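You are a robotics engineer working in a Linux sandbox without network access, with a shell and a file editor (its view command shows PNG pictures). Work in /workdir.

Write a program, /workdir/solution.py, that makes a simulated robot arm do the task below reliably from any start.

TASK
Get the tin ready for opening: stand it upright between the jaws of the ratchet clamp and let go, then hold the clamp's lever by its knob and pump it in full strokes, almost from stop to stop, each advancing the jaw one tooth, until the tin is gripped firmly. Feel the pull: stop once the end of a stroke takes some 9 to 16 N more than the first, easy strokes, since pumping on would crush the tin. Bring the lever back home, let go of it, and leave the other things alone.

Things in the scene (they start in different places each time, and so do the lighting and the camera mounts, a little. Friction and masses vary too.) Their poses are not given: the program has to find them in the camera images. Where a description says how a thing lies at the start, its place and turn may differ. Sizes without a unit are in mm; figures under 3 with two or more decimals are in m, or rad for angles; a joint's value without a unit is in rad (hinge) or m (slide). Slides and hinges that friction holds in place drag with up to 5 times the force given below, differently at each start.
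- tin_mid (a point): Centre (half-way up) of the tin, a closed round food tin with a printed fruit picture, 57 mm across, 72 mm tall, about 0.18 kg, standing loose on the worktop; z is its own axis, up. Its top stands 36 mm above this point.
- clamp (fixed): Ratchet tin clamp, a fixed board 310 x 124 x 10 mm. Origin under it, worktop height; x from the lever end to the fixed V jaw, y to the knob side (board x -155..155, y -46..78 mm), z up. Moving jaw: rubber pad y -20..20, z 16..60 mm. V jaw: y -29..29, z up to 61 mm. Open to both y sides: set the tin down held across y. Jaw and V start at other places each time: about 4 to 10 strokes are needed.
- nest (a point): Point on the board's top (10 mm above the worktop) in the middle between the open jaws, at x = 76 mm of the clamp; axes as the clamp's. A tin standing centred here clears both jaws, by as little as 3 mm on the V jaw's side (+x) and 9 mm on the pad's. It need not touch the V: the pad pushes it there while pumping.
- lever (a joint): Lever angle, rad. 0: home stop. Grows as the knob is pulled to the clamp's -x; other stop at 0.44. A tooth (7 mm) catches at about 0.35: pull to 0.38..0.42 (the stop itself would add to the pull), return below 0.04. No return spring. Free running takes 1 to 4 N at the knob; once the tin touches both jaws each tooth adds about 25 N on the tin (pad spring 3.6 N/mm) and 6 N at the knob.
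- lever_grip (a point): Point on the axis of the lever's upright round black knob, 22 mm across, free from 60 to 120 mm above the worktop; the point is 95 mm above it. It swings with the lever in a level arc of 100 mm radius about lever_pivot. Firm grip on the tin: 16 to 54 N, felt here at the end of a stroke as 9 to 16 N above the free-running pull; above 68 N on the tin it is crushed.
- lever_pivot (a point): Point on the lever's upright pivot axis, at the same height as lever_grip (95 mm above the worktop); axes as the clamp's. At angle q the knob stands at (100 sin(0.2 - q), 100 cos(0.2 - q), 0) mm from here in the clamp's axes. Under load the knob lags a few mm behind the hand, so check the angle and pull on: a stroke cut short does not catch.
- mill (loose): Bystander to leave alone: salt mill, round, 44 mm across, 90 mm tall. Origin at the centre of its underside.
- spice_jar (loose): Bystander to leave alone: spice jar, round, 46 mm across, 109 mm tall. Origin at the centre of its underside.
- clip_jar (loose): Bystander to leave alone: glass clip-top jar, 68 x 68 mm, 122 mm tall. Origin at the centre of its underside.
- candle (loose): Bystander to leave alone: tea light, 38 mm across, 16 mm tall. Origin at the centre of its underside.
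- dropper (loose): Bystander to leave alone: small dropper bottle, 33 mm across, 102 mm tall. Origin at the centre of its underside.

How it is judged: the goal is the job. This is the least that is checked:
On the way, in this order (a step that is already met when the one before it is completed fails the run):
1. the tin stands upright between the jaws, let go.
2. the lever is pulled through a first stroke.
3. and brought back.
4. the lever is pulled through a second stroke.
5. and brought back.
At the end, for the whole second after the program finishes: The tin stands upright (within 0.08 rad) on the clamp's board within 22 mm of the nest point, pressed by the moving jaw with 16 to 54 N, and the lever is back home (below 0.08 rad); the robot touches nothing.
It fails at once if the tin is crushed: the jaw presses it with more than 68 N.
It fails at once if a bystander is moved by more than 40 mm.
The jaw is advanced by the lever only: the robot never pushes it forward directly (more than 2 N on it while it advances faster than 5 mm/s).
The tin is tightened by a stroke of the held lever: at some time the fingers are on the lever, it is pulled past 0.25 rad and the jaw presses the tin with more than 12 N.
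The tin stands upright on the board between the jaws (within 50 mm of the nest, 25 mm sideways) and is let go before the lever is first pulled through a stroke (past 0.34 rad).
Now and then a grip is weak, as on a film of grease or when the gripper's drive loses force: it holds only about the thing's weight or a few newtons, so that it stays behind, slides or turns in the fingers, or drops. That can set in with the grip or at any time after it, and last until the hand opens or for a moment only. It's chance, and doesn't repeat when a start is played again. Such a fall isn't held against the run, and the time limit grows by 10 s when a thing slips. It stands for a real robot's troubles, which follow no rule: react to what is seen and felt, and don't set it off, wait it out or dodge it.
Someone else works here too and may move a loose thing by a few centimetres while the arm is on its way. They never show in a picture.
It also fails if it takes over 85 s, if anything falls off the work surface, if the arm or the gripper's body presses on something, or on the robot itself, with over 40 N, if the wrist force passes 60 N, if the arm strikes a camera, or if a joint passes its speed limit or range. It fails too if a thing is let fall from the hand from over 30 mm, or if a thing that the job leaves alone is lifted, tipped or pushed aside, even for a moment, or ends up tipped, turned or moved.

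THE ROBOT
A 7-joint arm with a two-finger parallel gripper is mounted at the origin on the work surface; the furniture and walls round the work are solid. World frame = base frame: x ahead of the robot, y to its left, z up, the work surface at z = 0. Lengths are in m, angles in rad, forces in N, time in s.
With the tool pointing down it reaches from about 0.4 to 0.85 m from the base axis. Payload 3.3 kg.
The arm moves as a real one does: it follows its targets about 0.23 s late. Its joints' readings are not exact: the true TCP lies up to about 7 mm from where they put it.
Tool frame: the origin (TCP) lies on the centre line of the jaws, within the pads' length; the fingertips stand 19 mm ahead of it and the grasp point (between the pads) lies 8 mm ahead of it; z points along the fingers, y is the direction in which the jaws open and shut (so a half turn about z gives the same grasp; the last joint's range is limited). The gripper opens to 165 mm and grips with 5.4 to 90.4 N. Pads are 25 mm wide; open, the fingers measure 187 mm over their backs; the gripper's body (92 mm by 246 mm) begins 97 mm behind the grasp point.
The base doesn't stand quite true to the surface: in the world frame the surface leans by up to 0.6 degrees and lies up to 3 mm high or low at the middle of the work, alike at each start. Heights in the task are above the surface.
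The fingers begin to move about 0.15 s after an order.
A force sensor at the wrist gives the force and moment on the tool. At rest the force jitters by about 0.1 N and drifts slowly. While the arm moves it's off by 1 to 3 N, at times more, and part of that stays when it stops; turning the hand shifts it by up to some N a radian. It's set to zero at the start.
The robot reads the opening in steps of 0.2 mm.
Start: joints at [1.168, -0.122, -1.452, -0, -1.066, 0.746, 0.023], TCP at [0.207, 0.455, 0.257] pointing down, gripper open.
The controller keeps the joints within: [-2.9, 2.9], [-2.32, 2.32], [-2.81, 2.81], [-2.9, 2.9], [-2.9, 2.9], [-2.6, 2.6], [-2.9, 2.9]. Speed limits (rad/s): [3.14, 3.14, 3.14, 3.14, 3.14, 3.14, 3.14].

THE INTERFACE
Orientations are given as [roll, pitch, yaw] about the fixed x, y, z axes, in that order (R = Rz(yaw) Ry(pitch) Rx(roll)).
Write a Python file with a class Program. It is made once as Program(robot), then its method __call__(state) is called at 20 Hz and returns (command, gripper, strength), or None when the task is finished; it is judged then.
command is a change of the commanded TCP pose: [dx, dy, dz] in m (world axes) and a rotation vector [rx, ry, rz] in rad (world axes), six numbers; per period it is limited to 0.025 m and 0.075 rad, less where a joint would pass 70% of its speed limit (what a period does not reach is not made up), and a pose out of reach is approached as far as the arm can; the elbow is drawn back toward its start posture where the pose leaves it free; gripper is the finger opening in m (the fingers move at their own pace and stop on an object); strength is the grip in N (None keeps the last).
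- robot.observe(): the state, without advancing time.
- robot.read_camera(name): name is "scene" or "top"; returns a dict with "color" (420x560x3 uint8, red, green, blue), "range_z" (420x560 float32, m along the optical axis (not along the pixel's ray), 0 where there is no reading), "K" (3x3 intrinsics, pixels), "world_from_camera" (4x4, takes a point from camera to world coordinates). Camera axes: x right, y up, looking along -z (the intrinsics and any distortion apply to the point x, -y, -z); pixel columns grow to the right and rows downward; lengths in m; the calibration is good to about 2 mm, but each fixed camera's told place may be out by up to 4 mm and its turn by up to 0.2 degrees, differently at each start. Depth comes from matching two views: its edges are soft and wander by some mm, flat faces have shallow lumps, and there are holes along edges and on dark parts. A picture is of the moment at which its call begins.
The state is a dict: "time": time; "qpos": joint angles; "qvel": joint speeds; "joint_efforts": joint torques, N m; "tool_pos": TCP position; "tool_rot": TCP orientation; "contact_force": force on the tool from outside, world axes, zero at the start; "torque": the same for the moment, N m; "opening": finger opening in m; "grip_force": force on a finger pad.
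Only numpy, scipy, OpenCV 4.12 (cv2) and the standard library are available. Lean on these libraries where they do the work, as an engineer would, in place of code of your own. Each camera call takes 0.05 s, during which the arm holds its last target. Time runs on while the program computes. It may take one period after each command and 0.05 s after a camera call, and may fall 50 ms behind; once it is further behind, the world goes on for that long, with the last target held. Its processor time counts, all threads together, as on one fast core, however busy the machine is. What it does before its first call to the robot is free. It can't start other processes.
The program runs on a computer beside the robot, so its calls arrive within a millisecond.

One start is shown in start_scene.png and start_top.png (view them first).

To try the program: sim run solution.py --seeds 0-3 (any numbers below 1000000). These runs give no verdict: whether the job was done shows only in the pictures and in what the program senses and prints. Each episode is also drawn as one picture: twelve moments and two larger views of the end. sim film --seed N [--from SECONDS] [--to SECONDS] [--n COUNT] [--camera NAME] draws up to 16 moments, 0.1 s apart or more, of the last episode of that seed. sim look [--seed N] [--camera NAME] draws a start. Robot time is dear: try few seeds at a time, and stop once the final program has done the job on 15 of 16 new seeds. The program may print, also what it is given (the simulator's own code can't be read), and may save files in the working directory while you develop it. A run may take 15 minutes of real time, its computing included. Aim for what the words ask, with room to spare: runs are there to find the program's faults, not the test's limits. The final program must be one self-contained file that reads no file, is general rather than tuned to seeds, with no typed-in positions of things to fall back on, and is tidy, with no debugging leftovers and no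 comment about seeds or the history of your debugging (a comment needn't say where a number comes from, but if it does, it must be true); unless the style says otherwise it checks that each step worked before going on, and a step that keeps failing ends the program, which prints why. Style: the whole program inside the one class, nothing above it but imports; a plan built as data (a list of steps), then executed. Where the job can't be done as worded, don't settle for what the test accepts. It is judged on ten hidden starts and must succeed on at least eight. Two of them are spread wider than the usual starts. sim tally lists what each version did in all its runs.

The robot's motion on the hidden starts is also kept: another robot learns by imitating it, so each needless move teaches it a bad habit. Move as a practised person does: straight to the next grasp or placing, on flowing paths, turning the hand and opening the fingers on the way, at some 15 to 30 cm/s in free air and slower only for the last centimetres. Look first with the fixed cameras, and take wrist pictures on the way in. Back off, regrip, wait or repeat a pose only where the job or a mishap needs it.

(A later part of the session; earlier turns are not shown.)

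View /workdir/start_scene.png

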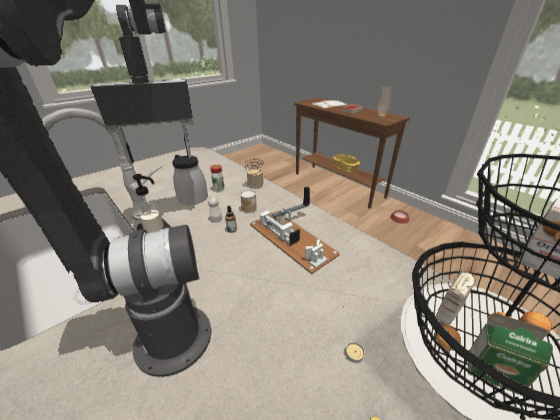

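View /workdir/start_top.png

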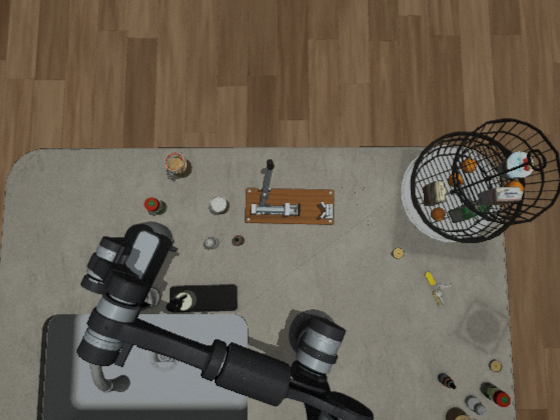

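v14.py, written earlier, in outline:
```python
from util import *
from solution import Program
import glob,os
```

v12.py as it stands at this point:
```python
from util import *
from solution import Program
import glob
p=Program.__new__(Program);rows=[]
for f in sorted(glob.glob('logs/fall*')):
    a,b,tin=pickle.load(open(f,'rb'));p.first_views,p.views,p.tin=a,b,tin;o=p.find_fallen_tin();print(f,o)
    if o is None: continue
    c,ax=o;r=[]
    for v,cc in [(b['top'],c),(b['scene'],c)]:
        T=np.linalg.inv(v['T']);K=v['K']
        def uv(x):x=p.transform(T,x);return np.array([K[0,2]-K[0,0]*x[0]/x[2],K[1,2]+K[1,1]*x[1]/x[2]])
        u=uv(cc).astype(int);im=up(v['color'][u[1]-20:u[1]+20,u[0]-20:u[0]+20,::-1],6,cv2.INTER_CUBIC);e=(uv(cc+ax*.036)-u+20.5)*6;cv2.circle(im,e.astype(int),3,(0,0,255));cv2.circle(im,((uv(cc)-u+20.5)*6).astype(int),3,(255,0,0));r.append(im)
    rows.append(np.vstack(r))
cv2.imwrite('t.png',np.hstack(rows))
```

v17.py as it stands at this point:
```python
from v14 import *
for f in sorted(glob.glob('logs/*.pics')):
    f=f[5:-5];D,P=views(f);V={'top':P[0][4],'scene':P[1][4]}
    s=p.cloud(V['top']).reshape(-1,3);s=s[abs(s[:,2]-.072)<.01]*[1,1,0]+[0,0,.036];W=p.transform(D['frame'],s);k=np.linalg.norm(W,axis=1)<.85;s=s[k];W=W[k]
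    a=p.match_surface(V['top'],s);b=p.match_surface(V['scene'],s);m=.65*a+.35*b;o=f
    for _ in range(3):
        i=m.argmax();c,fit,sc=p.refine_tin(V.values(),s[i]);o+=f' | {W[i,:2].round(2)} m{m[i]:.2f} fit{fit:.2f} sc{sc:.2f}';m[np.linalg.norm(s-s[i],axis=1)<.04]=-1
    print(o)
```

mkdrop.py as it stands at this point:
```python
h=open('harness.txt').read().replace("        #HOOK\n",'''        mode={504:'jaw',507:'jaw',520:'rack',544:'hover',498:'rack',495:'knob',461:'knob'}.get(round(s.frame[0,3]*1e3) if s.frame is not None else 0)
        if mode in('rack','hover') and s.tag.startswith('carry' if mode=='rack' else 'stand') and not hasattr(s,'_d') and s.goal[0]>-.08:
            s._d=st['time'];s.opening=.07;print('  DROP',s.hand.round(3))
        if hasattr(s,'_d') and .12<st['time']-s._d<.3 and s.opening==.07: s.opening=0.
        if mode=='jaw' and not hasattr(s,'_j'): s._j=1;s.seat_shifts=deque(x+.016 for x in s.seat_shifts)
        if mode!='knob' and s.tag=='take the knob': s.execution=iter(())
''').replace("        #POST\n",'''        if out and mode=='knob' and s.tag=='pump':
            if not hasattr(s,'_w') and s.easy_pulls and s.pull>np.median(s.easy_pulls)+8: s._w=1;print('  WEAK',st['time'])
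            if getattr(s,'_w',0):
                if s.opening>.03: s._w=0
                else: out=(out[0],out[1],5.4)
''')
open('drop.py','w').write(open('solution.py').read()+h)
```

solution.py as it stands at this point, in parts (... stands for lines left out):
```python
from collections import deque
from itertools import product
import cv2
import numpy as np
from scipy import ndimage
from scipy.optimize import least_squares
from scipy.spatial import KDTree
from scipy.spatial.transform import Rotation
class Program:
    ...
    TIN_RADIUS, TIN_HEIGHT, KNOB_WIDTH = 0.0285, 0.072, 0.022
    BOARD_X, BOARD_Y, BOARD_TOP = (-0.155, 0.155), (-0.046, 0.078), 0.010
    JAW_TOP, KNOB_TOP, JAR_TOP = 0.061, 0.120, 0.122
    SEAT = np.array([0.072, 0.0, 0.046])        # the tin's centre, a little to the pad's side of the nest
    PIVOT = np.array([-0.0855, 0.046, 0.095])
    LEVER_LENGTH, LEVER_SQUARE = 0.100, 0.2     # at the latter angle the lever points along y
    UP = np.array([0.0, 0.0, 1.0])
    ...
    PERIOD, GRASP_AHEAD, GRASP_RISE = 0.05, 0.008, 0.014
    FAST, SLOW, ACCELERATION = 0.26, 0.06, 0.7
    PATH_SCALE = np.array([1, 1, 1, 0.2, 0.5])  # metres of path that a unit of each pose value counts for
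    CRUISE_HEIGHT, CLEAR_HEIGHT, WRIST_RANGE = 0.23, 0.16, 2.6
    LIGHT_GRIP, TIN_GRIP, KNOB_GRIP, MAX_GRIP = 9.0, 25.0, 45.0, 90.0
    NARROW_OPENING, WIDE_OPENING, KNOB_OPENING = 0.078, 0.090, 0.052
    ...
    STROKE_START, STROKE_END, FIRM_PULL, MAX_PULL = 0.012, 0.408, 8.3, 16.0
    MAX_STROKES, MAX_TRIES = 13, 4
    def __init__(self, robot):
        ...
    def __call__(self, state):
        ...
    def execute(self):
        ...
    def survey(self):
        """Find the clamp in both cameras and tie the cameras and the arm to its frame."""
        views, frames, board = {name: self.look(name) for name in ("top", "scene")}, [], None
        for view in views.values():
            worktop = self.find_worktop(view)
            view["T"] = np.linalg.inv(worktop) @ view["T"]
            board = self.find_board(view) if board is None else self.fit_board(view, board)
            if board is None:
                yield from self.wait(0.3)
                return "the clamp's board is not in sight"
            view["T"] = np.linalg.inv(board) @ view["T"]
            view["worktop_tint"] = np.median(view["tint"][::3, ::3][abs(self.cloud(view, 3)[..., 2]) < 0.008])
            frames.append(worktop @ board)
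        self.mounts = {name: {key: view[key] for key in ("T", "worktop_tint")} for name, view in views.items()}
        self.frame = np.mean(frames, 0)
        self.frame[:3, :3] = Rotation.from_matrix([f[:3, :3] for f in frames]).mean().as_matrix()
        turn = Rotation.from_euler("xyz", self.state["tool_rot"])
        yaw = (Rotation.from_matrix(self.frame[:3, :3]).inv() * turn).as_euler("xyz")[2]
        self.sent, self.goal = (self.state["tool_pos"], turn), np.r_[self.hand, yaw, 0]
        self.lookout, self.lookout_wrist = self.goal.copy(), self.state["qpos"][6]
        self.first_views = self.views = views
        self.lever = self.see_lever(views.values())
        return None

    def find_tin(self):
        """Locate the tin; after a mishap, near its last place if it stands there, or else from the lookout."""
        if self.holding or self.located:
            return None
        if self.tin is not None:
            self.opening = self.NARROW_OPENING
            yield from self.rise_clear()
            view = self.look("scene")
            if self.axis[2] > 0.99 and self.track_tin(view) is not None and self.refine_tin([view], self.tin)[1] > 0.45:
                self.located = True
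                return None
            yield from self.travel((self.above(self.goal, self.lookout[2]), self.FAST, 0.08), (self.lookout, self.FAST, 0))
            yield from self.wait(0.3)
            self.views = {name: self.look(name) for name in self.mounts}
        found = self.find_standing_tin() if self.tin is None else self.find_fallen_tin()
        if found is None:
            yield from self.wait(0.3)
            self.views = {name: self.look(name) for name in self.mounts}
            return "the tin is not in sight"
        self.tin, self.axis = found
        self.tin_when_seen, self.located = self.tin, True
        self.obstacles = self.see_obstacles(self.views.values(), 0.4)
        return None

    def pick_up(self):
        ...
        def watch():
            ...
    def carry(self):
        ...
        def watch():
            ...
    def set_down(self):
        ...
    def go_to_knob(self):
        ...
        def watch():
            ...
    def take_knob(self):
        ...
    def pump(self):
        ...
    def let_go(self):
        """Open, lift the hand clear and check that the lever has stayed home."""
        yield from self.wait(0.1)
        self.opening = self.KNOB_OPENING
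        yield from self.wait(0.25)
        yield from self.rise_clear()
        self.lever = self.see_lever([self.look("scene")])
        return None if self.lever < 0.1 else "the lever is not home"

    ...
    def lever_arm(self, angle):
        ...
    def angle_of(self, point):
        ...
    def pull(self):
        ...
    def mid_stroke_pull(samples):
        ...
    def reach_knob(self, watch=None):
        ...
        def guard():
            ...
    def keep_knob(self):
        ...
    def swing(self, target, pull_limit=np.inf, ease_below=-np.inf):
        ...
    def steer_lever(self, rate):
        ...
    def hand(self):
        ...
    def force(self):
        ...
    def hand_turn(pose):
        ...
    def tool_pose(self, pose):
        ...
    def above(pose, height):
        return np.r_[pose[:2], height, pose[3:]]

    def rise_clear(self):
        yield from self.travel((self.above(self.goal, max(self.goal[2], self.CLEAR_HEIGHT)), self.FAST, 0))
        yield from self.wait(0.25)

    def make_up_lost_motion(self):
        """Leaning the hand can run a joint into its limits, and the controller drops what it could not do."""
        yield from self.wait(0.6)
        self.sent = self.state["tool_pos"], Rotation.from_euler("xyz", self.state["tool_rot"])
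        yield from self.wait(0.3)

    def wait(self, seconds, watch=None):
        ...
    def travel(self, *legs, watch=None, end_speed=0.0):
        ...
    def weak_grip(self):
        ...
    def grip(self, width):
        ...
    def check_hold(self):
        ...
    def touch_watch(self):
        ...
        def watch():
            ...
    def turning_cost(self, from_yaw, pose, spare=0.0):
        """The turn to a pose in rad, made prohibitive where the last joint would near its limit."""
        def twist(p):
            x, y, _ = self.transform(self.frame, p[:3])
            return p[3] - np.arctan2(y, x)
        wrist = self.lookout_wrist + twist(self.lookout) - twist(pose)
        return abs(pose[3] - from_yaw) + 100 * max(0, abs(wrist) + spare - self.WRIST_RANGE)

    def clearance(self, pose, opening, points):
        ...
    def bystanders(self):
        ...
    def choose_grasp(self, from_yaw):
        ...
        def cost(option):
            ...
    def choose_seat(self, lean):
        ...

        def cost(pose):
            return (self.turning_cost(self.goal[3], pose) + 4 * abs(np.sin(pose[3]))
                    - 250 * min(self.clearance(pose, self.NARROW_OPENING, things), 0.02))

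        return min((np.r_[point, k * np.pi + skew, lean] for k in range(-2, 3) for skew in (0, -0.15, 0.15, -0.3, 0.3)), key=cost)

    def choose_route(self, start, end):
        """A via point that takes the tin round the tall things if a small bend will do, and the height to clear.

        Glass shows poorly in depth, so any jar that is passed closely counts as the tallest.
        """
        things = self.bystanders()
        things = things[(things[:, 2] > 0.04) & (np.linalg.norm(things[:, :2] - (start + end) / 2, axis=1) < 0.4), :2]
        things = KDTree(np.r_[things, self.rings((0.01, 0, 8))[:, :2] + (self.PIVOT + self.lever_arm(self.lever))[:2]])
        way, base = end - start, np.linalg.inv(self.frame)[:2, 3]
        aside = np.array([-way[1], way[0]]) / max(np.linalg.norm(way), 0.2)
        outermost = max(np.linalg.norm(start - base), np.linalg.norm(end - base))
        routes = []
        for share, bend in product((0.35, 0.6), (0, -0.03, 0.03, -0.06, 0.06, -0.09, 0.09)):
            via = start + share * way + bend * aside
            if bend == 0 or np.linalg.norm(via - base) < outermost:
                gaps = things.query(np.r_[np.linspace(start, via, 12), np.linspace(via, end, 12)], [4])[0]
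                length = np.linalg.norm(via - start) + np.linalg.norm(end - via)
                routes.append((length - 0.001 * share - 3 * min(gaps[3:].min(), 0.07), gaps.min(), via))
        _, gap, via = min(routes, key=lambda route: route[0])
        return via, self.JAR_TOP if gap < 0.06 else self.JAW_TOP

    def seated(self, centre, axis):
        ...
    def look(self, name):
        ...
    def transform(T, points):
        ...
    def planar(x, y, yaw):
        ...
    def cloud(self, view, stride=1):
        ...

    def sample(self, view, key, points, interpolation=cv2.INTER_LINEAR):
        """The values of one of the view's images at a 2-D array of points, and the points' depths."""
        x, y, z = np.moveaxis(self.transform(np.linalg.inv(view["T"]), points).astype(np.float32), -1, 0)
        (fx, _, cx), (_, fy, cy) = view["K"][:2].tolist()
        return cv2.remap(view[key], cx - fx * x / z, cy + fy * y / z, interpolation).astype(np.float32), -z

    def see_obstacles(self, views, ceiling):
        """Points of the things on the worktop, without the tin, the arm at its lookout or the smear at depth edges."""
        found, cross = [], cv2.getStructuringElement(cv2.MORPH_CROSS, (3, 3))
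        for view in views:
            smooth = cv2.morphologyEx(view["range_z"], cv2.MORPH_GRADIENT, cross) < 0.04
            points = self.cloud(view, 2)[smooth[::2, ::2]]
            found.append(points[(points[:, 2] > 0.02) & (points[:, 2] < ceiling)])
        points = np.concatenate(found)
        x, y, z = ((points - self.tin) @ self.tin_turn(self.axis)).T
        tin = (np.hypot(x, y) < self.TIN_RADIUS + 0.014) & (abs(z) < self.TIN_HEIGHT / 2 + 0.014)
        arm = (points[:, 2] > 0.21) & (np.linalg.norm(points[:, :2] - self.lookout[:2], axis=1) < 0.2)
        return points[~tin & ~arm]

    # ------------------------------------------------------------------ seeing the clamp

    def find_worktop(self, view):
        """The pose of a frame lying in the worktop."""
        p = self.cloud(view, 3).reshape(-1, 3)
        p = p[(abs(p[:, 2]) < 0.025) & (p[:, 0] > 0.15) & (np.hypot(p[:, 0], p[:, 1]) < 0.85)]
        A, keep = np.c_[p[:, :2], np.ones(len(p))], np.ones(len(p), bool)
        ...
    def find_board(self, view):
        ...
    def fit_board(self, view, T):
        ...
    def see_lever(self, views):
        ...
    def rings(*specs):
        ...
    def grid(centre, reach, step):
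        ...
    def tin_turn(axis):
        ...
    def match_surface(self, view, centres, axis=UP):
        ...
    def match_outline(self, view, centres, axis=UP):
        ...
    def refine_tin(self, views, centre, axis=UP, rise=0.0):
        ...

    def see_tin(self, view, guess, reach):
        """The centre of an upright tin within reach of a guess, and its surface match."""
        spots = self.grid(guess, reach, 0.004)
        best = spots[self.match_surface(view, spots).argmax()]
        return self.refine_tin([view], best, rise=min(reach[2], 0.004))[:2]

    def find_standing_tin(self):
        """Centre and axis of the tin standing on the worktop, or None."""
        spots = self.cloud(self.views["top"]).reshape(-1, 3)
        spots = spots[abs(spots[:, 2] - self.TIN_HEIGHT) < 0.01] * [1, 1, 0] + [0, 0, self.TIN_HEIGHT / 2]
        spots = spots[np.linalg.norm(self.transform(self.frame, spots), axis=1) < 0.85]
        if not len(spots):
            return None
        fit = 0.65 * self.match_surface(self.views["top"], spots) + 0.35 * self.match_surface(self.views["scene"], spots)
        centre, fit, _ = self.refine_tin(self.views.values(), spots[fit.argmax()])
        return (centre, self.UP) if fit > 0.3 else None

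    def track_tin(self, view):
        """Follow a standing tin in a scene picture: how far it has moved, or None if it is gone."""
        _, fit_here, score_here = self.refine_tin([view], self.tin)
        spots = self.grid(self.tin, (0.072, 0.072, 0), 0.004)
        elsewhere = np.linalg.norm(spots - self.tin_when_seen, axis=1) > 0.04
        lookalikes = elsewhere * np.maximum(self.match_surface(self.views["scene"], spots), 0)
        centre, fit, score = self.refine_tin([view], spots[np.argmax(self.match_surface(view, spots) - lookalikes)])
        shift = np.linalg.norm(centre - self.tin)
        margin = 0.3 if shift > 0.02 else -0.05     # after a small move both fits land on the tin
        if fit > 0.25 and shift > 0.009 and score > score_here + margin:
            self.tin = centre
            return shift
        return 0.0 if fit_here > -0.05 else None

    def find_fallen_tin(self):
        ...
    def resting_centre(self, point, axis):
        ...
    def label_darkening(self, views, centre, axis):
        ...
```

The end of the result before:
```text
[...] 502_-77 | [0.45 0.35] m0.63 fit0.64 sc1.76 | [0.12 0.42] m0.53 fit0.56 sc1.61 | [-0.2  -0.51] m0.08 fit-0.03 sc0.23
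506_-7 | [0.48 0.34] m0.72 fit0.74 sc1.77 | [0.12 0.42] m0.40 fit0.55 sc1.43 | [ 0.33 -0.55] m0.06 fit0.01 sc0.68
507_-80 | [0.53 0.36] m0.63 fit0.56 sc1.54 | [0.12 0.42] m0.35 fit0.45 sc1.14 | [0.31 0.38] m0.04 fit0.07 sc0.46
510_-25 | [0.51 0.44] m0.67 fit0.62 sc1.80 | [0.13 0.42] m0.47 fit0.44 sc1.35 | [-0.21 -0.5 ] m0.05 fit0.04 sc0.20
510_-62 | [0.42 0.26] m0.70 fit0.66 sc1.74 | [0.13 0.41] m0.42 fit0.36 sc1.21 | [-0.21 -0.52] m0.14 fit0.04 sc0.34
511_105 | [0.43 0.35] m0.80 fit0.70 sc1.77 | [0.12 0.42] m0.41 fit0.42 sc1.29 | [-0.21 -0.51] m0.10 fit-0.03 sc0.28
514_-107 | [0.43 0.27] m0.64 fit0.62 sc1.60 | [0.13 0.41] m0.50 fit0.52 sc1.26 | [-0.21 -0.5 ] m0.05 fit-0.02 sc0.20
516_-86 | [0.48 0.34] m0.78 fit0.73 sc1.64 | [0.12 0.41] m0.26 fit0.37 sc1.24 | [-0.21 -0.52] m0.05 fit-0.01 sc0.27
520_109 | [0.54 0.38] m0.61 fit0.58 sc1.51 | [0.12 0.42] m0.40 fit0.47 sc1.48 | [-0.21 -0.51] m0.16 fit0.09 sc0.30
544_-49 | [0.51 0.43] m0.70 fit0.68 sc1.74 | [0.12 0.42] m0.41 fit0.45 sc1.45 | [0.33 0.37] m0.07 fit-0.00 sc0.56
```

```bash
cd /workdir; python3 - <<'E'
s=open('solution.py').read()
def rep(a,b):
    global s
    assert s.count(a)==1,(s.count(a),a)
    s=s.replace(a,b)
def between(a,b,new):
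    global s
    i=s.index(a);j=s.index(b,i);s=s[:i]+new+s[j:]
between("    def find_standing_tin","    def track_tin",'''    def find_standing_tin(self):
        """Centre and axis of the tin standing on the worktop, or None. Unlike a bottle it has nothing above its lid."""
        top, scene = self.views["top"], self.views["scene"]
        spots = self.cloud(top).reshape(-1, 3)
        spots = spots[abs(spots[:, 2] - self.TIN_HEIGHT) < 0.01] * [1, 1, 0] + self.TIN_HEIGHT / 2 * self.UP
        taller = KDTree(self.solid_points([top, scene], self.TIN_HEIGHT + 0.02, 0.2)[:, :2])
        spots = spots[taller.query(spots[:, :2], [3])[0][:, 0] > 0.02]
        if not len(spots):
            return None
        fit = 0.65 * self.match_surface(top, spots) + 0.35 * self.match_surface(scene, spots)
        return (self.refine_tin([top, scene], spots[fit.argmax()])[0], self.UP) if fit.max() > 0.33 else None

''')
between("    def see_obstacles","    # ------------------------------------------------------------------ seeing the clamp",'''    def solid_points(self, views, floor, ceiling):
        """The points seen between two heights, without the smear at depth edges."""
        cross = cv2.getStructuringElement(cv2.MORPH_CROSS, (3, 3))
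        points = np.concatenate([
            self.cloud(view, 2)[cv2.morphologyEx(view["range_z"], cv2.MORPH_GRADIENT, cross)[::2, ::2] < 0.04]
            for view in views])
        return points[(points[:, 2] > floor) & (points[:, 2] < ceiling)]

    def see_obstacles(self, views, ceiling):
        """Points of the things on the worktop, other than the tin and the raised hand."""
        points = self.solid_points(views, 0.02, ceiling)
        x, y, z = ((points - self.tin) @ self.tin_turn(self.axis)).T
        tin = (np.hypot(x, y) < self.TIN_RADIUS + 0.014) & (abs(z) < self.TIN_HEIGHT / 2 + 0.014)
        hand = (points[:, 2] > 0.21) & (np.linalg.norm(points[:, :2] - self.hand[:2], axis=1) < 0.2)
        return points[~tin & ~hand]

''')
between('''            yield from self.travel((self.above(self.goal, self.lookout[2])''','''        self.tin, self.axis = found''','''            yield from self.look_from(self.lookouts[0])
        search = self.find_standing_tin if self.tin is None else self.find_fallen_tin
        found = search()
        if found is None:
            self.lookouts.reverse()         # the arm may be hiding it
            yield from self.look_from(self.lookouts[0])
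            found = search()
        if found is None:
            return "the tin is not in sight"
''')
rep("or else from the lookout.","or else from a lookout.")
rep('''        self.lookout, self.lookout_wrist = self.goal.copy(), self.state["qpos"][6]
''','''        self.start, self.start_wrist = self.goal.copy(), self.state["qpos"][6]
        self.lookouts = [self.start, np.r_[0, 0, self.start[2:]]]
''')
rep("self.lookout_wrist + twist(self.lookout)","self.start_wrist + twist(self.start)")
rep('''    def make_up_lost_motion''','''    def look_from(self, lookout):
        """Take the arm out of the way and take new pictures."""
        yield from self.travel((self.above(self.goal, lookout[2]), self.FAST, 0.08), (lookout, self.FAST, 0))
        yield from self.wait(0.3)
        self.views = {name: self.look(name) for name in self.mounts}

    def make_up_lost_motion''')
rep("self.lever < 0.1 else","self.lever < 0.11 else")
open('solution.py','w').write(s)
E
cat > v17.py <<'E'
from v14 import *
from scipy.spatial import KDTree
A=[]
for f in sorted(glob.glob('logs/*.pics')):
    f=f[5:-5];D,P=views(f);V={'top':P[0][4],'scene':P[1][4]}
    s=p.cloud(V['top']).reshape(-1,3);s=s[abs(s[:,2]-.072)<.01]*[1,1,0]+[0,0,.036]
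    d=KDTree(p.solid_points(V.values(),.092,.2)[:,:2]).query(s[:,:2],[3])[0][:,0];s=s[d>.02];d=d[d>.02];W=p.transform(D['frame'],s)
    a=p.match_surface(V['top'],s);b=p.match_surface(V['scene'],s);m=.65*a+.35*b;o=f
    for _ in range(2):
        i=m.argmax();o+=f' | {W[i,:2].round(2)} m{m[i]:.2f} d{d[i]:.3f}';m[np.linalg.norm(s-s[i],axis=1)<.04]=-1
    print(o)
E
python3 v17.py
```

```text
414_-95 | [0.44 0.4 ] m0.71 d0.089 | [-0.21 -0.51] m0.12 d0.063
427_28 | [0.54 0.24] m0.78 d0.266 | [-0.21 -0.5 ] m0.12 d0.064
430_-12 | [0.5  0.34] m0.59 d0.127 | [-0.2  -0.52] m0.12 d0.050
434_-30 | [0.46 0.34] m0.90 d0.151 | [-0.22 -0.51] m0.10 d0.067
442_-10 | [0.52 0.25] m0.73 d0.181 | [ 0.59 -0.66] m0.01 d0.126
450_-17 | [0.46 0.42] m0.83 d0.066 | [-0.22 -0.5 ] m0.04 d0.070
453_-115 | [0.47 0.36] m0.63 d0.092 | [-0.21 -0.52] m0.14 d0.059
455_-23 | [0.48 0.29] m0.70 d0.179 | [-0.2  -0.51] m0.09 d0.048
455_-27 | [0.44 0.24] m0.84 d0.235 | [-0.21 -0.51] m0.17 d0.059
458_-13 | [0.35 0.33] m0.74 d0.158 | [-0.21 -0.51] m0.09 d0.061
462_-42 | [0.45 0.25] m0.73 d0.246 | [0.1  0.43] m0.07 d0.022
467_-89 | [0.47 0.38] m0.77 d0.085 | [ 0.37 -0.61] m0.01 d0.032
469_-29 | [0.49 0.24] m0.79 d0.200 | [-0.21 -0.51] m0.14 d0.054
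469_100 | [0.4  0.42] m0.67 d0.075 | [-0.2  -0.51] m0.07 d0.059
476_-56 | [0.41 0.24] m0.66 d0.208 | [0.33 0.36] m0.05 d0.117
495_30 | [0.51 0.3 ] m0.65 d0.176 | [ 0.62 -0.56] m0.02 d0.028
498_19 | [0.39 0.39] m0.70 d0.101 | [-0.21 -0.51] m0.11 d0.062
499_-89 | [0.47 0.34] m0.65 d0.167 | [0.33 0.37] m0.04 d0.116
499_69 | [0.45 0.38] m0.79 d0.111 | [0.14 0.44] m0.05 d0.021
501_-10 | [0.57 0.29] m0.66 d0.260 | [-0.22 -0.5 ] m0.05 d0.073
502_-77 | [0.45 0.35] m0.63 d0.131 | [0.12 0.42] m0.48 d0.020
506_-7 | [0.48 0.34] m0.71 d0.122 | [-0.21 -0.5 ] m0.05 d0.064
507_-80 | [0.53 0.36] m0.63 d0.090 | [0.14 0.43] m0.08 d0.021
510_-25 | [0.51 0.44] m0.67 d0.094 | [-0.21 -0.5 ] m0.05 d0.066
510_-62 | [0.42 0.26] m0.71 d0.211 | [-0.21 -0.52] m0.14 d0.054
511_105 | [0.43 0.35] m0.78 d0.137 | [-0.21 -0.51] m0.10 d0.051
514_-107 | [0.43 0.27] m0.64 d0.209 | [-0.21 -0.5 ] m0.05 d0.067
516_-86 | [0.48 0.34] m0.78 d0.117 | [-0.21 -0.52] m0.05 d0.046
520_109 | [0.54 0.38] m0.62 d0.126 | [-0.21 -0.51] m0.16 d0.052
544_-49 | [0.51 0.43] m0.70 d0.078 | [0.33 0.37] m0.07 d0.102
```

```bash
cd /workdir; sed -i 's/\[0\]\[:, 0\] > 0.02\]/[0][:, 0] > 0.033]/' solution.py
cat > mkdrop.py <<'E'
h=open('harness.txt').read().replace("        #HOOK\n",'''        mode={507:'stay',498:'rack',476:'rack',461:'rack',495:'hidden'}.get(round(s.frame[0,3]*1e3) if s.frame is not None else 0)
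        if mode=='rack' and s.tag.startswith('carry') and not hasattr(s,'_d') and s.goal[0]>-.08:
            s._d=st['time'];s.opening=.07;print('  DROP',s.hand.round(3))
        if hasattr(s,'_d') and .12<st['time']-s._d<.3 and s.opening==.07: s.opening=0.
        if mode=='stay' and s.tag.startswith('carry') and not hasattr(s,'_s'):
            s.opening=.06;st=dict(st,grip_force=25.)
            if s.hand[2]>.08: s._s=1;s.opening=0.
        if mode=='stay' and hasattr(s,'_s') and s._s<6: s._s+=1;st=dict(st,grip_force=25.)
        if s.tag=='take the knob': s.execution=iter(())
''').replace("    def choose_route",'''    def find_standing_tin(s):
        if round(s.frame[0,3]*1e3)==495 and not hasattr(s,'_h'): s._h=1;return None
        return super().find_standing_tin()
    def choose_route''')
open('drop.py','w').write(open('solution.py').read()+h)
E
python3 mkdrop.py;  sim run drop.py --seeds 0,3,5,11 | grep -v "^ *>"; sed -n 1,330p solution.py
```

```text
seed 0: ran (15.52 s, 0.07 s of it while the program computed)
  peaks (forces smoothed over 0.04 s; joint_speed as a share of its limit): {'wrist_N': 11.41, 'joint_speed': 0.44}
  printed:
        lever 0.052
        grasp [-0.407 -0.192  0.05   0.     0.   ] 0.09 clear 0.03
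        grip 3.12 True 0.056916
        route bend 0.0 0.061 seat [0.072 0.    0.06  0.    0.   ]
    'carry it to the clamp' failed at 3.9 s: the tin slipped out of the fingers. Back to 'find the tin'.
        track 4.47 0.033368448836824896 [-0.328 -0.159  0.161]
        grasp [-0.409 -0.187  0.05   0.     0.   ] 0.09 clear 0.028
        grip 6.78 True 0.056916
        route bend 0.0 0.061 seat [0.072 0.    0.06  0.    0.   ]
        see 9.12 [3.9 6.1 6.2] 0.84
        see 9.32 [ 2.9 -0.9  6.5] 0.86
        see 12.53 [-0.1 -6.9  0. ] 0.71
    /workdir/logs/507_-80 pivot [-0.0855  0.0434  0.095 ] [0.     0.0026 0.    ]
seed 3: ran (13.99 s, 1.19 s of it while the program computed)
  peaks (forces smoothed over 0.04 s; joint_speed as a share of its limit): {'wrist_N': 4.26, 'joint_speed': 0.32}; upsets: ['tin was moved 25 mm at 0.6 s']
  printed:
        lever 0.092
        grasp [-0.387 -0.049  0.05  -0.471  0.   ] 0.09 clear 0.026
        track 0.62 0.024715782330323594 [-0.46  -0.192  0.247]
        grasp [-0.409 -0.059  0.05  -0.314  0.   ] 0.09 clear 0.024
        grip 2.62 True 0.056729999999999996
        route bend 0.03 0.061 seat [0.072 0.    0.06  0.    0.   ]
      DROP [-0.148 -0.002  0.152]
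        see 4.88 [-12.   20.6  20.7] 0.06
    'carry it to the clamp' failed at 4.9 s: the tin slipped out of the fingers. Back to 'find the tin'.
        track 5.38 None [0.038 0.001 0.162]
        fallen (array([-0.33206581, -0.24316216,  0.036     ]), array([0., 0., 1.])) -0.117075786
        grasp [-0.332 -0.243  0.05  -0.314  0.   ] 0.09 clear 0.033
        track 8.95 None [-0.476 -0.223  0.251]
    'pick up the tin' failed at 8.9 s: the tin has been moved. Back to 'find the tin'.
        track 9.3 None [-0.476 -0.223  0.251]
        fallen (array([-0.33163404, -0.24320526,  0.036     ]), array([0., 0., 1.])) -0.11206451
        grasp [-0.332 -0.243  0.05  -0.314  0.   ] 0.09 clear 0.036
        track 10.2 None [-0.476 -0.223  0.25 ]
    'pick up the tin' failed at 10.2 s: the tin has been moved. Back to 'find the tin'.
        track 10.55 None [-0.476 -0.223  0.25 ]
        fallen (array([-0.33098011, -0.24343762,  0.036     ]), array([0., 0., 1.])) -0.10961062
        grasp [-0.331 -0.243  0.05  -0.314  0.   ] 0.09 clear 0.032
        track 11.43 None [-0.476 -0.222  0.25 ]
    'pick up the tin' failed at 11.4 s: the tin has been moved. Back to 'find the tin'.
        track 11.78 None [-0.476 -0.222  0.251]
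        fallen (array([-0.33001225, -0.24408473,  0.036     ]), array([0., 0., 1.])) -0.10315046
        grasp [-0.33  -0.244  0.05  -0.314  0.   ] 0.09 clear 0.034
        track 12.64 None [-0.476 -0.223  0.25 ]
    Giving up, 'pick up the tin' keeps failing: the tin has been moved.
    /workdir/logs/498_19 pivot [0. 0. 0.] [0. 0. 0.]
seed 5: ran (13.8 s)
  peaks (forces smoothed over 0.04 s; joint_speed as a share of its limit): {'wrist_N': 12.1, 'joint_speed': 0.44}
  printed:
        lever 0.0
        grasp [-0.255 -0.084  0.05   0.     0.   ] 0.09 clear 0.049
        grip 5.55 True 0.056916
        route bend -0.0 0.061 seat [0.072 0.    0.06  0.    0.   ]
        see 7.2 [-2.7  0.9  7.8] 0.73
        see 7.4 [-1.7  0.5  8.5] 0.77
        see 10.8 [ 1.1 -1.6  0. ] 0.82
    /workdir/logs/495_30 pivot [-0.0855  0.0453  0.095 ] [0.     0.0007 0.    ]
seed 11: ran (14.87 s, 0.07 s of it while the program computed)
  peaks (forces smoothed over 0.04 s; joint_speed as a share of its limit): {'wrist_N': 12.46, 'joint_speed': 0.43}
  printed:
        lever 0.1
        grasp [-0.219 -0.218  0.05   0.     0.   ] 0.09 clear 0.061
        grip 2.98 True 0.056916
        route bend 0.0 0.061 seat [0.072 0.    0.06  0.    0.   ]
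      DROP [-0.134 -0.149  0.152]
    'carry it to the clamp' failed at 4.6 s: the tin slipped out of the fingers. Back to 'find the tin'.
        track 5.12 0.047976159110365395 [ 0.016 -0.04   0.162]
        grasp [-0.065 -0.104  0.05   0.     0.   ] 0.09 clear 0.03
        grip 7.42 True 0.056916
        route bend -0.0 0.061 seat [0.072 0.    0.06  0.    0.   ]
        see 8.43 [-0.6 -4.   6. ] 0.86
        see 8.62 [ 1.4 -4.   6.4] 0.82
        see 11.93 [ 2.9 -1.6  0. ] 0.73
    /workdir/logs/476_-56 pivot [-0.0855  0.05    0.095 ] [ 0.    -0.004  0.   ]
seed 0 drawn, picture: /workdir/pics/film_61_0.png
seed 3 drawn, picture: /workdir/pics/film_61_3.png
seed 5 drawn, picture: /workdir/pics/film_61_5.png
seed 11 drawn, picture: /workdir/pics/film_61_11.png
4 run
from collections import deque
from itertools import product

import cv2
import numpy as np
from scipy import ndimage
from scipy.optimize import least_squares
from scipy.spatial import KDTree
from scipy.spatial.transform import Rotation


class Program:
    """Stands the tin in the ratchet clamp and pumps the lever until the tin is held firmly.

    After the survey everything is expressed in the clamp's frame. A hand pose is
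    [x, y, z, yaw, lean] of the grasp point, the lean being a tilt about the closing direction.
    Each step of the plan is a generator that yields once per control period and returns
    None if it worked, or else a few words on what went wrong.
    """

    # The tin, the clamp (points in its own frame) and the tallest bystander.
    TIN_RADIUS, TIN_HEIGHT, KNOB_WIDTH = 0.0285, 0.072, 0.022
    BOARD_X, BOARD_Y, BOARD_TOP = (-0.155, 0.155), (-0.046, 0.078), 0.010
    JAW_TOP, KNOB_TOP, JAR_TOP = 0.061, 0.120, 0.122
    SEAT = np.array([0.072, 0.0, 0.046])        # the tin's centre, a little to the pad's side of the nest
    PIVOT = np.array([-0.0855, 0.046, 0.095])
    LEVER_LENGTH, LEVER_SQUARE = 0.100, 0.2     # at the latter angle the lever points along y
    UP = np.array([0.0, 0.0, 1.0])
    # The hand and its motion.
    PERIOD, GRASP_AHEAD, GRASP_RISE = 0.05, 0.008, 0.014
    FAST, SLOW, ACCELERATION = 0.26, 0.06, 0.7
    PATH_SCALE = np.array([1, 1, 1, 0.2, 0.5])  # metres of path that a unit of each pose value counts for
    CRUISE_HEIGHT, CLEAR_HEIGHT, WRIST_RANGE = 0.23, 0.16, 2.6
    LIGHT_GRIP, TIN_GRIP, KNOB_GRIP, MAX_GRIP = 9.0, 25.0, 45.0, 90.0
    NARROW_OPENING, WIDE_OPENING, KNOB_OPENING = 0.078, 0.090, 0.052
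    # The pumping. Pulls are in N at the knob, above the easy strokes. A tooth adds 6 N, so
    # a stroke just short of 9 N counts as firm: one more would bring the tin near its limit.
    STROKE_START, STROKE_END, FIRM_PULL, MAX_PULL = 0.012, 0.408, 8.3, 16.0
    MAX_STROKES, MAX_TRIES = 13, 4

    def __init__(self, robot):
        self.robot, self.state, self.dt = robot, robot.observe(), self.PERIOD
        self.opening, self.strength = self.state["opening"], self.TIN_GRIP
        self.frame, self.mounts = None, {}      # the clamp in the world, the cameras in the clamp's frame
        self.tin = self.axis = None
        self.located = self.holding = self.at_knob = self.firm = False
        self.carried_speed = 0.0
        self.seat_shifts = deque([0.0, -0.007, 0.007, -0.013])     # along x, tried in turn if the tin meets a jaw
        self.hand_error = np.zeros(3)           # where the camera sees the hand, less where the joints put it
        self.easy_pulls, self.strokes = [], 0
        self.plan = [
            # name, action, the step to go back to if it fails
            ("survey", self.survey, "survey"),
            ("find the tin", self.find_tin, "find the tin"),
            ("pick up the tin", self.pick_up, "find the tin"),
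            ("carry it to the clamp", self.carry, "find the tin"),
            ("stand it between the jaws", self.set_down, "find the tin"),
            ("go to the knob", self.go_to_knob, "find the tin"),
            ("take the knob", self.take_knob, "take the knob"),
            ("pump", self.pump, "take the knob"),
            ("let go", self.let_go, "take the knob"),
        ]
        self.execution = self.execute()

    def __call__(self, state):
        self.dt = np.clip(state["time"] - self.state["time"], self.PERIOD, 2 * self.PERIOD)
        self.state = state
        if next(self.execution, "finished"):
            return None
        if self.frame is None:
            return np.zeros(6), self.opening, self.strength
        (position, turn), (new_position, new_turn) = self.sent, self.tool_pose(self.goal)
        move, twist = new_position - position, (new_turn * turn.inv()).as_rotvec()
        share = 1 / max(1, np.linalg.norm(move) / 0.025, np.linalg.norm(twist) / 0.075)
        self.sent = position + share * move, Rotation.from_rotvec(share * twist) * turn
        return share * np.r_[move, twist], self.opening, self.strength

    def execute(self):
        names = [name for name, _, _ in self.plan]
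        failures, index = dict.fromkeys(names, 0), 0
        while index < len(self.plan):
            name, action, fallback = self.plan[index]
            trouble = yield from action()
            if trouble is None:
                index += 1
                continue
            failures[name] += 1
            if failures[name] >= self.MAX_TRIES:
                print(f"Giving up, '{name}' keeps failing: {trouble}.")
                return
            print(f"'{name}' failed at {self.state['time']:.1f} s: {trouble}. Back to '{fallback}'.")
            index = names.index(fallback)
        print(f"Done: the tin is held firmly after {self.strokes} strokes and the lever is home.")

    # ------------------------------------------------------------------ the steps

    def survey(self):
        """Find the clamp in both cameras and tie the cameras and the arm to its frame."""
        views, frames, board = {name: self.look(name) for name in ("top", "scene")}, [], None
        for view in views.values():
            worktop = self.find_worktop(view)
            view["T"] = np.linalg.inv(worktop) @ view["T"]
            board = self.find_board(view) if board is None else self.fit_board(view, board)
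            if board is None:
                yield from self.wait(0.3)
                return "the clamp's board is not in sight"
            view["T"] = np.linalg.inv(board) @ view["T"]
            view["worktop_tint"] = np.median(view["tint"][::3, ::3][abs(self.cloud(view, 3)[..., 2]) < 0.008])
            frames.append(worktop @ board)
        self.mounts = {name: {key: view[key] for key in ("T", "worktop_tint")} for name, view in views.items()}
        self.frame = np.mean(frames, 0)
        self.frame[:3, :3] = Rotation.from_matrix([f[:3, :3] for f in frames]).mean().as_matrix()
        turn = Rotation.from_euler("xyz", self.state["tool_rot"])
        yaw = (Rotation.from_matrix(self.frame[:3, :3]).inv() * turn).as_euler("xyz")[2]
        self.sent, self.goal = (self.state["tool_pos"], turn), np.r_[self.hand, yaw, 0]
        self.start, self.start_wrist = self.goal.copy(), self.state["qpos"][6]
        self.lookouts = [self.start, np.r_[0, 0, self.start[2:]]]
        self.first_views = self.views = views
        self.lever = self.see_lever(views.values())
        return None

    def find_tin(self):
        """Locate the tin; after a mishap, near its last place if it stands there, or else from a lookout."""
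        if self.holding or self.located:
            return None
        if self.tin is not None:
            self.opening = self.NARROW_OPENING
            yield from self.rise_clear()
            view = self.look("scene")
            if self.axis[2] > 0.99 and self.track_tin(view) is not None and self.refine_tin([view], self.tin)[1] > 0.45:
                self.located = True
                return None
            yield from self.look_from(self.lookouts[0])
        search = self.find_standing_tin if self.tin is None else self.find_fallen_tin
        found = search()
        if found is None:
            self.lookouts.reverse()         # the arm may be hiding it
            yield from self.look_from(self.lookouts[0])
            found = search()
        if found is None:
            return "the tin is not in sight"
        self.tin, self.axis = found
        self.tin_when_seen, self.located = self.tin, True
        self.obstacles = self.see_obstacles(self.views.values(), 0.4)
        return None

    def pick_up(self):
        """Go to the tin, keeping an eye on it on the way, and take hold of it."""
        if self.holding or self.seated(self.tin, self.axis):
            return None
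        planned, self.opening = self.choose_grasp(self.goal[3])
        self.grasp, self.strength, self.located = planned, self.TIN_GRIP, False
        if self.clearance(planned, self.opening, self.obstacles) < -0.004:
            return "there is no room for the hand"
        next_look, rest = self.state["time"] + 0.3, self.force

        def watch():
            nonlocal next_look
            if self.hand[2] < 0.14 and self.force[2] - rest[2] > 9:
                return "the fingers bumped into something"
            if self.state["time"] < next_look or self.hand[2] < 0.09 or self.axis[2] < 0.99:
                return None
            next_look, view = self.state["time"] + 0.3, self.look("scene")
            shift = self.track_tin(view)
            if shift is None or (shift > 0 and self.goal[2] < 0.15):
                self.located = shift is not None
                return "the tin has been moved"
            if self.goal[2] > 0.15:
                self.obstacles = np.r_[self.obstacles, self.see_obstacles([view], 0.11)]
                if shift > 0 or self.clearance(self.grasp, self.opening, self.obstacles) < 0.006:
                    self.grasp, self.opening = self.choose_grasp(self.grasp[3])
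                    self.trim = self.grasp - planned
            return None

        far = np.linalg.norm(planned[:2] - self.goal[:2]) > 0.06
        height = self.CRUISE_HEIGHT if far else max(self.goal[2], 0.14)
        legs = [(self.above(self.goal, height), self.FAST, 0.05)] if self.goal[2] < height - 0.005 else []
        legs.append((self.above(planned, height), self.FAST, height - 0.135))
        if planned[4]:
            yield from self.travel(*legs, (self.above(planned, 0.135), self.FAST, 0))
            yield from self.make_up_lost_motion()
            legs, rest = [], self.force
        legs += [(self.above(planned, planned[2] + 0.045), 0.2, 0), (planned, 0.11, 0)]
        trouble = (yield from self.travel(*legs, watch=watch)) or (yield from self.wait(0.15, watch))
        if trouble:
            return trouble
        self.holding = yield from self.grip(2 * self.TIN_RADIUS)
        return None if self.holding else "the fingers did not close on the tin"

    def carry(self):
        """Bring the tin over the jaws, upright, correcting by camera for how it sits in the hand."""
        if not self.holding:
            return None
        tilt = np.arccos(np.clip(self.axis[2], -1, 1)) * np.sign(self.grasp[4])
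        self.seat, self.sag = self.choose_seat(self.grasp[4] - tilt), 0.0
        offsets, next_look = [], 0.0

        def watch():
            nonlocal next_look
            if self.weak_grip() and np.all(abs(self.goal[:3] - self.grasp[:3]) < [0.01, 0.01, 0.04]):
                return "the grip went weak"
            if self.state["time"] >= next_look and np.linalg.norm(self.hand[:2] - self.seat[:2]) < 0.09:
                next_look, expected = self.state["time"] + 0.2, self.hand - self.GRASP_RISE * self.UP
                centre, fit = self.see_tin(self.look("scene"), expected - 0.012 * self.UP, (0.016, 0.016, 0.02))
                if fit > 0.25:
                    offsets.append(centre - expected)
                    x, y, z = np.median(offsets, 0)
                    self.hand_error[1], self.sag = np.clip(y, -0.01, 0.01), max(0, -z - 0.008)
                    self.trim[:3] = -np.clip(x, -0.014, 0.014), -self.hand_error[1], self.sag
            return self.check_hold()

        foot = self.TIN_HEIGHT / 2 + self.GRASP_RISE
        via, tallest = self.choose_route(self.goal[:2], self.seat[:2])
        hover, height = self.above(self.seat, self.JAW_TOP + foot + 0.02), tallest + foot + 0.035
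        trouble = yield from self.travel((self.above(self.goal, height), self.FAST, 0.045),
                                         (np.r_[via, height, self.seat[3:]], self.FAST, 0.08),
                                         (self.above(self.seat, height), self.FAST, 0.045), (hover, 0.15, 0),
                                         watch=watch, end_speed=0 if tilt else self.SLOW)
        if tilt and not trouble:
            yield from self.make_up_lost_motion()
        if trouble == "the grip went weak":
            yield from self.travel((self.grasp, self.SLOW, 0), watch=self.touch_watch())
            yield from self.wait(0.2)
            self.opening = self.NARROW_OPENING
            yield from self.wait(0.35)
            yield from self.travel((self.grasp, 0.11, 0))
            self.holding = yield from self.grip(2 * self.TIN_RADIUS)
        return trouble

    def set_down(self):
        """Lower the tin until it is felt to stand, and let go."""
        if not self.holding:
            return None
        level, touch = self.seat[2] + self.sag, self.touch_watch()
        ending = yield from self.travel((self.above(self.goal, level + 0.006), self.SLOW, 0),
                                        (self.above(self.goal, self.seat[2] - 0.012), 0.018, 0),
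                                        watch=lambda: self.check_hold() or touch())
        if not self.holding:
            return ending
        if ending:
            self.goal[2] = self.hand[2] - 0.002
        if self.hand[2] > level + 0.02:
            self.seat_shifts.rotate(-1)
            yield from self.rise_clear()
            return "the tin came down on a jaw"
        yield from self.wait(0.1)
        self.opening, self.holding = self.NARROW_OPENING, False
        self.tin, self.axis = self.SEAT, self.UP
        yield from self.wait(0.25)
        return None

    def go_to_knob(self):
        """Move over to the knob, checking on the way that the tin stands between the jaws."""
        def watch():
            if self.hand[2] < 0.12 or np.linalg.norm(self.hand[:2] - self.SEAT[:2]) < 0.06:
                return None
            self.opening = self.KNOB_OPENING
            if not self.located:
                centre, fit = self.see_tin(self.look("scene"), self.SEAT, (0.024, 0.024, 0))
                self.located = fit > 0.45 and self.seated(centre, self.UP)
            return None if self.located else "the tin does not stand between the jaws"

        trouble = yield from self.reach_knob(watch)
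        return None if self.located else trouble

    def take_knob(self):
        """Close on the knob and feel for the home stop, from which the strokes are measured."""
        if not self.at_knob:
            self.opening = self.KNOB_OPENING
            yield from self.wait(0.3)
            yield from self.rise_clear()
            self.lever = self.see_lever([self.look("scene")])
            trouble = yield from self.reach_knob()
            if trouble:
                return trouble
        self.at_knob, self.strength = False, self.KNOB_GRIP
        self.pivot = self.arc_centre = self.goal[:3] - self.lever_arm(self.lever)
        self.lead, self.knob_yaw = self.lever, self.goal[3] - self.lever
        self.pull_at_rest, self.force_at_rest = self.pull, self.force
        if not (yield from self.grip(self.KNOB_WIDTH)):
            return "the fingers did not close on the knob"
        self.recent, self.expected = deque([self.lead] * 4, 4), self.lead
        while self.pull > self.pull_at_rest - 7:
            if self.lead < -0.2:
                return "the home stop was not felt"
            if not (yield from self.keep_knob()):
                return "the knob keeps slipping"
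            self.steer_lever(-0.4 if self.lead > 0.15 else -0.18)
            yield
        self.pivot = self.hand - self.lever_arm(0)
        return None

    def pump(self):
        """Pump full strokes until one ends hard enough and its tooth has caught."""
        stroke_end, last_stroke = self.STROKE_END, self.strokes + self.MAX_STROKES
        while not self.firm:
            if self.strokes == last_stroke:
                return "the pull has not risen after many strokes"
            easy = np.median(self.easy_pulls) if self.easy_pulls else self.pull_at_rest + 4
            self.strength = self.KNOB_GRIP
            out = yield from self.swing(stroke_end, pull_limit=easy + self.MAX_PULL)
            if out is None:
                return "the lever does not follow the hand"
            self.strokes += 1
            reached, end, middle = out[-1, 0], out[-5:, 1].mean(), self.mid_stroke_pull(out)
            if reached > 0.3 and end > middle + 7:      # the tin's load rises more gently than this
                if reached < 0.37:
                    return "the far stop came too early"
                stroke_end, end = reached - 0.012, middle + (3 if middle > easy + 2 else 0)
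            if not self.easy_pulls or end < easy + 1.5:
                self.easy_pulls.append(end)
            extra = end - np.median(self.easy_pulls)
            print(f"Stroke {self.strokes}: {extra:+.1f} N at {reached:.3f} rad.")
            hard, cut_short = extra >= self.FIRM_PULL, reached < stroke_end - 0.015
            back = yield from self.swing(self.STROKE_START, ease_below=easy if hard else -np.inf)
            if back is None:
                return "the lever does not come back"
            caught = self.mid_stroke_pull(back) < easy + 1.5    # the tooth has taken the load off the lever
            self.firm = hard and (caught or cut_short)          # only a tin that is firm already cuts a stroke short
            if not caught:
                stroke_end += 0.015
        return None

    def let_go(self):
        """Open, lift the hand clear and check that the lever has stayed home."""
        yield from self.wait(0.1)
        self.opening = self.KNOB_OPENING
        yield from self.wait(0.25)
        yield from self.rise_clear()
        self.lever = self.see_lever([self.look("scene")])
```

```bash
cd /workdir; rm -f $(ls -t logs/fall* | tail -n +9); ls -t logs/fall*; python3 v12.py
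```

View /workdir/t.png

```text
logs/fall_498_122.pkl
logs/fall_498_110.pkl
logs/fall_498_97.pkl
logs/fall_498_85.pkl
logs/fall_519_116.pkl
logs/fall_544_111.pkl
logs/fall_519_105.pkl
logs/fall_519_94.pkl
Traceback (most recent call last):
  File "/workdir/v12.py", line 6, in <module>
    a,b,tin=pickle.load(open(f,'rb'));p.first_views,p.views,p.tin=a,b,tin;o=p.find_fallen_tin();print(f,o)
                                                                            ~~~~~~~~~~~~~~~~~^^
  File "/workdir/solution.py", line 833, in find_fallen_tin
    changed = (now[..., 2] - before[..., 2] > 0.02) | (np.linalg.norm((now - self.tin_when_seen)[..., :2], axis=2) < 0.04)
                                                                             ^^^^^^^^^^^^^^^^^^
AttributeError: 'Program' object has no attribute 'tin_when_seen'
```

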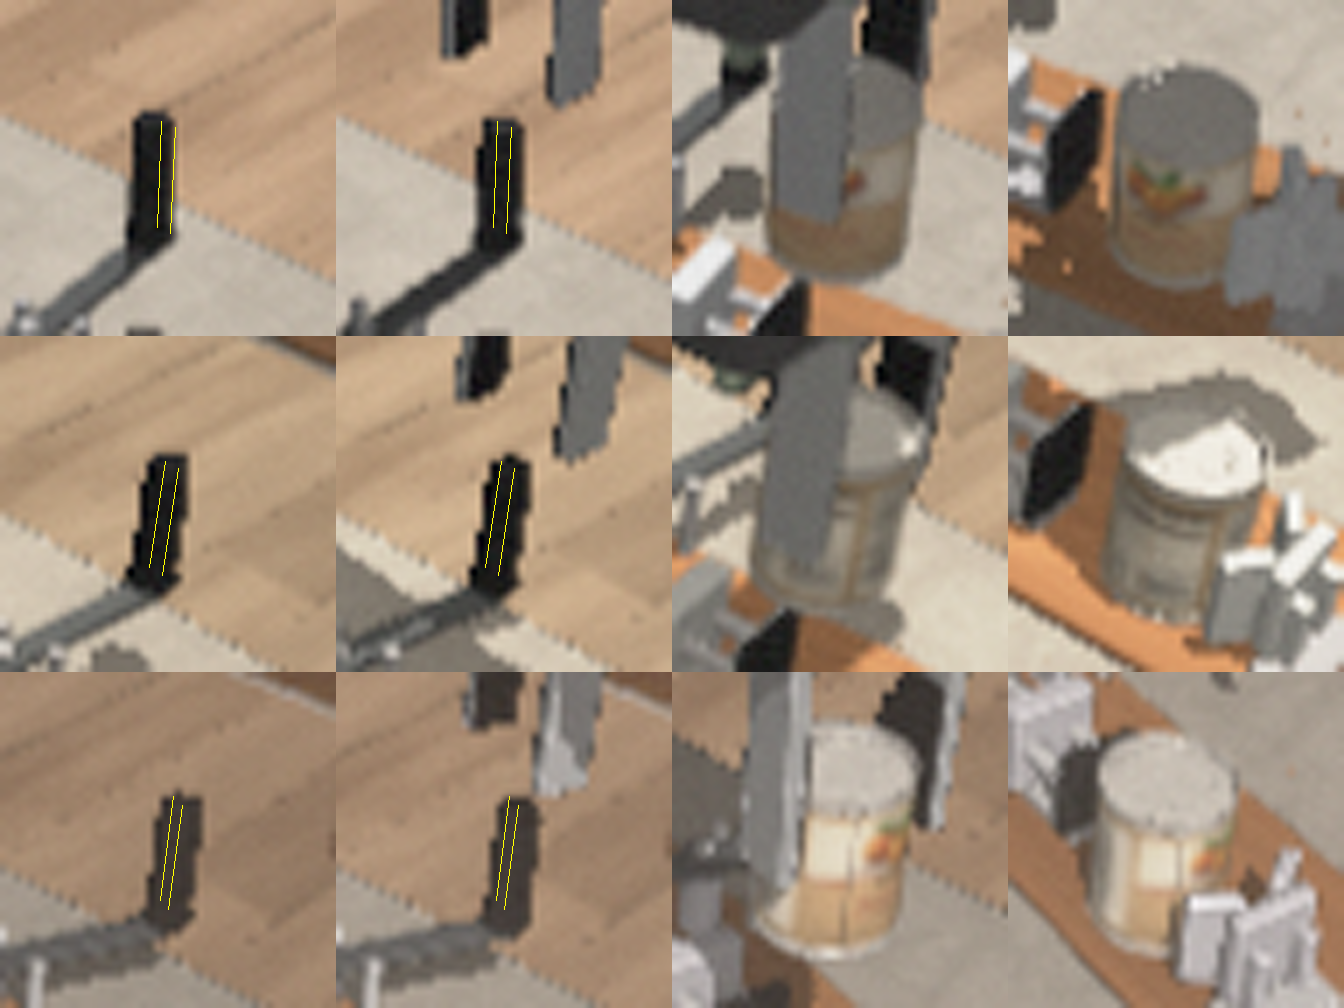

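```bash
cd /workdir; rm logs/fall_519*; sed -i 's/p.first_views,p.views,p.tin=a,b,tin/p.first_views,p.views,p.tin_when_seen=a,b,tin/' v12.py; python3 v12.py; wc -l solution.py
```

View /workdir/t.png

```text
logs/fall_498_110.pkl (array([-0.33098011, -0.24343762,  0.036     ]), array([0., 0., 1.]))
logs/fall_498_122.pkl (array([-0.33001225, -0.24408473,  0.036     ]), array([0., 0., 1.]))
logs/fall_498_85.pkl (array([-0.33206581, -0.24316216,  0.036     ]), array([0., 0., 1.]))
logs/fall_498_97.pkl (array([-0.33163404, -0.24320526,  0.036     ]), array([0., 0., 1.]))
logs/fall_544_111.pkl (array([0.06771071, 0.00272385, 0.046     ]), array([0., 0., 1.]))
878 solution.py
```

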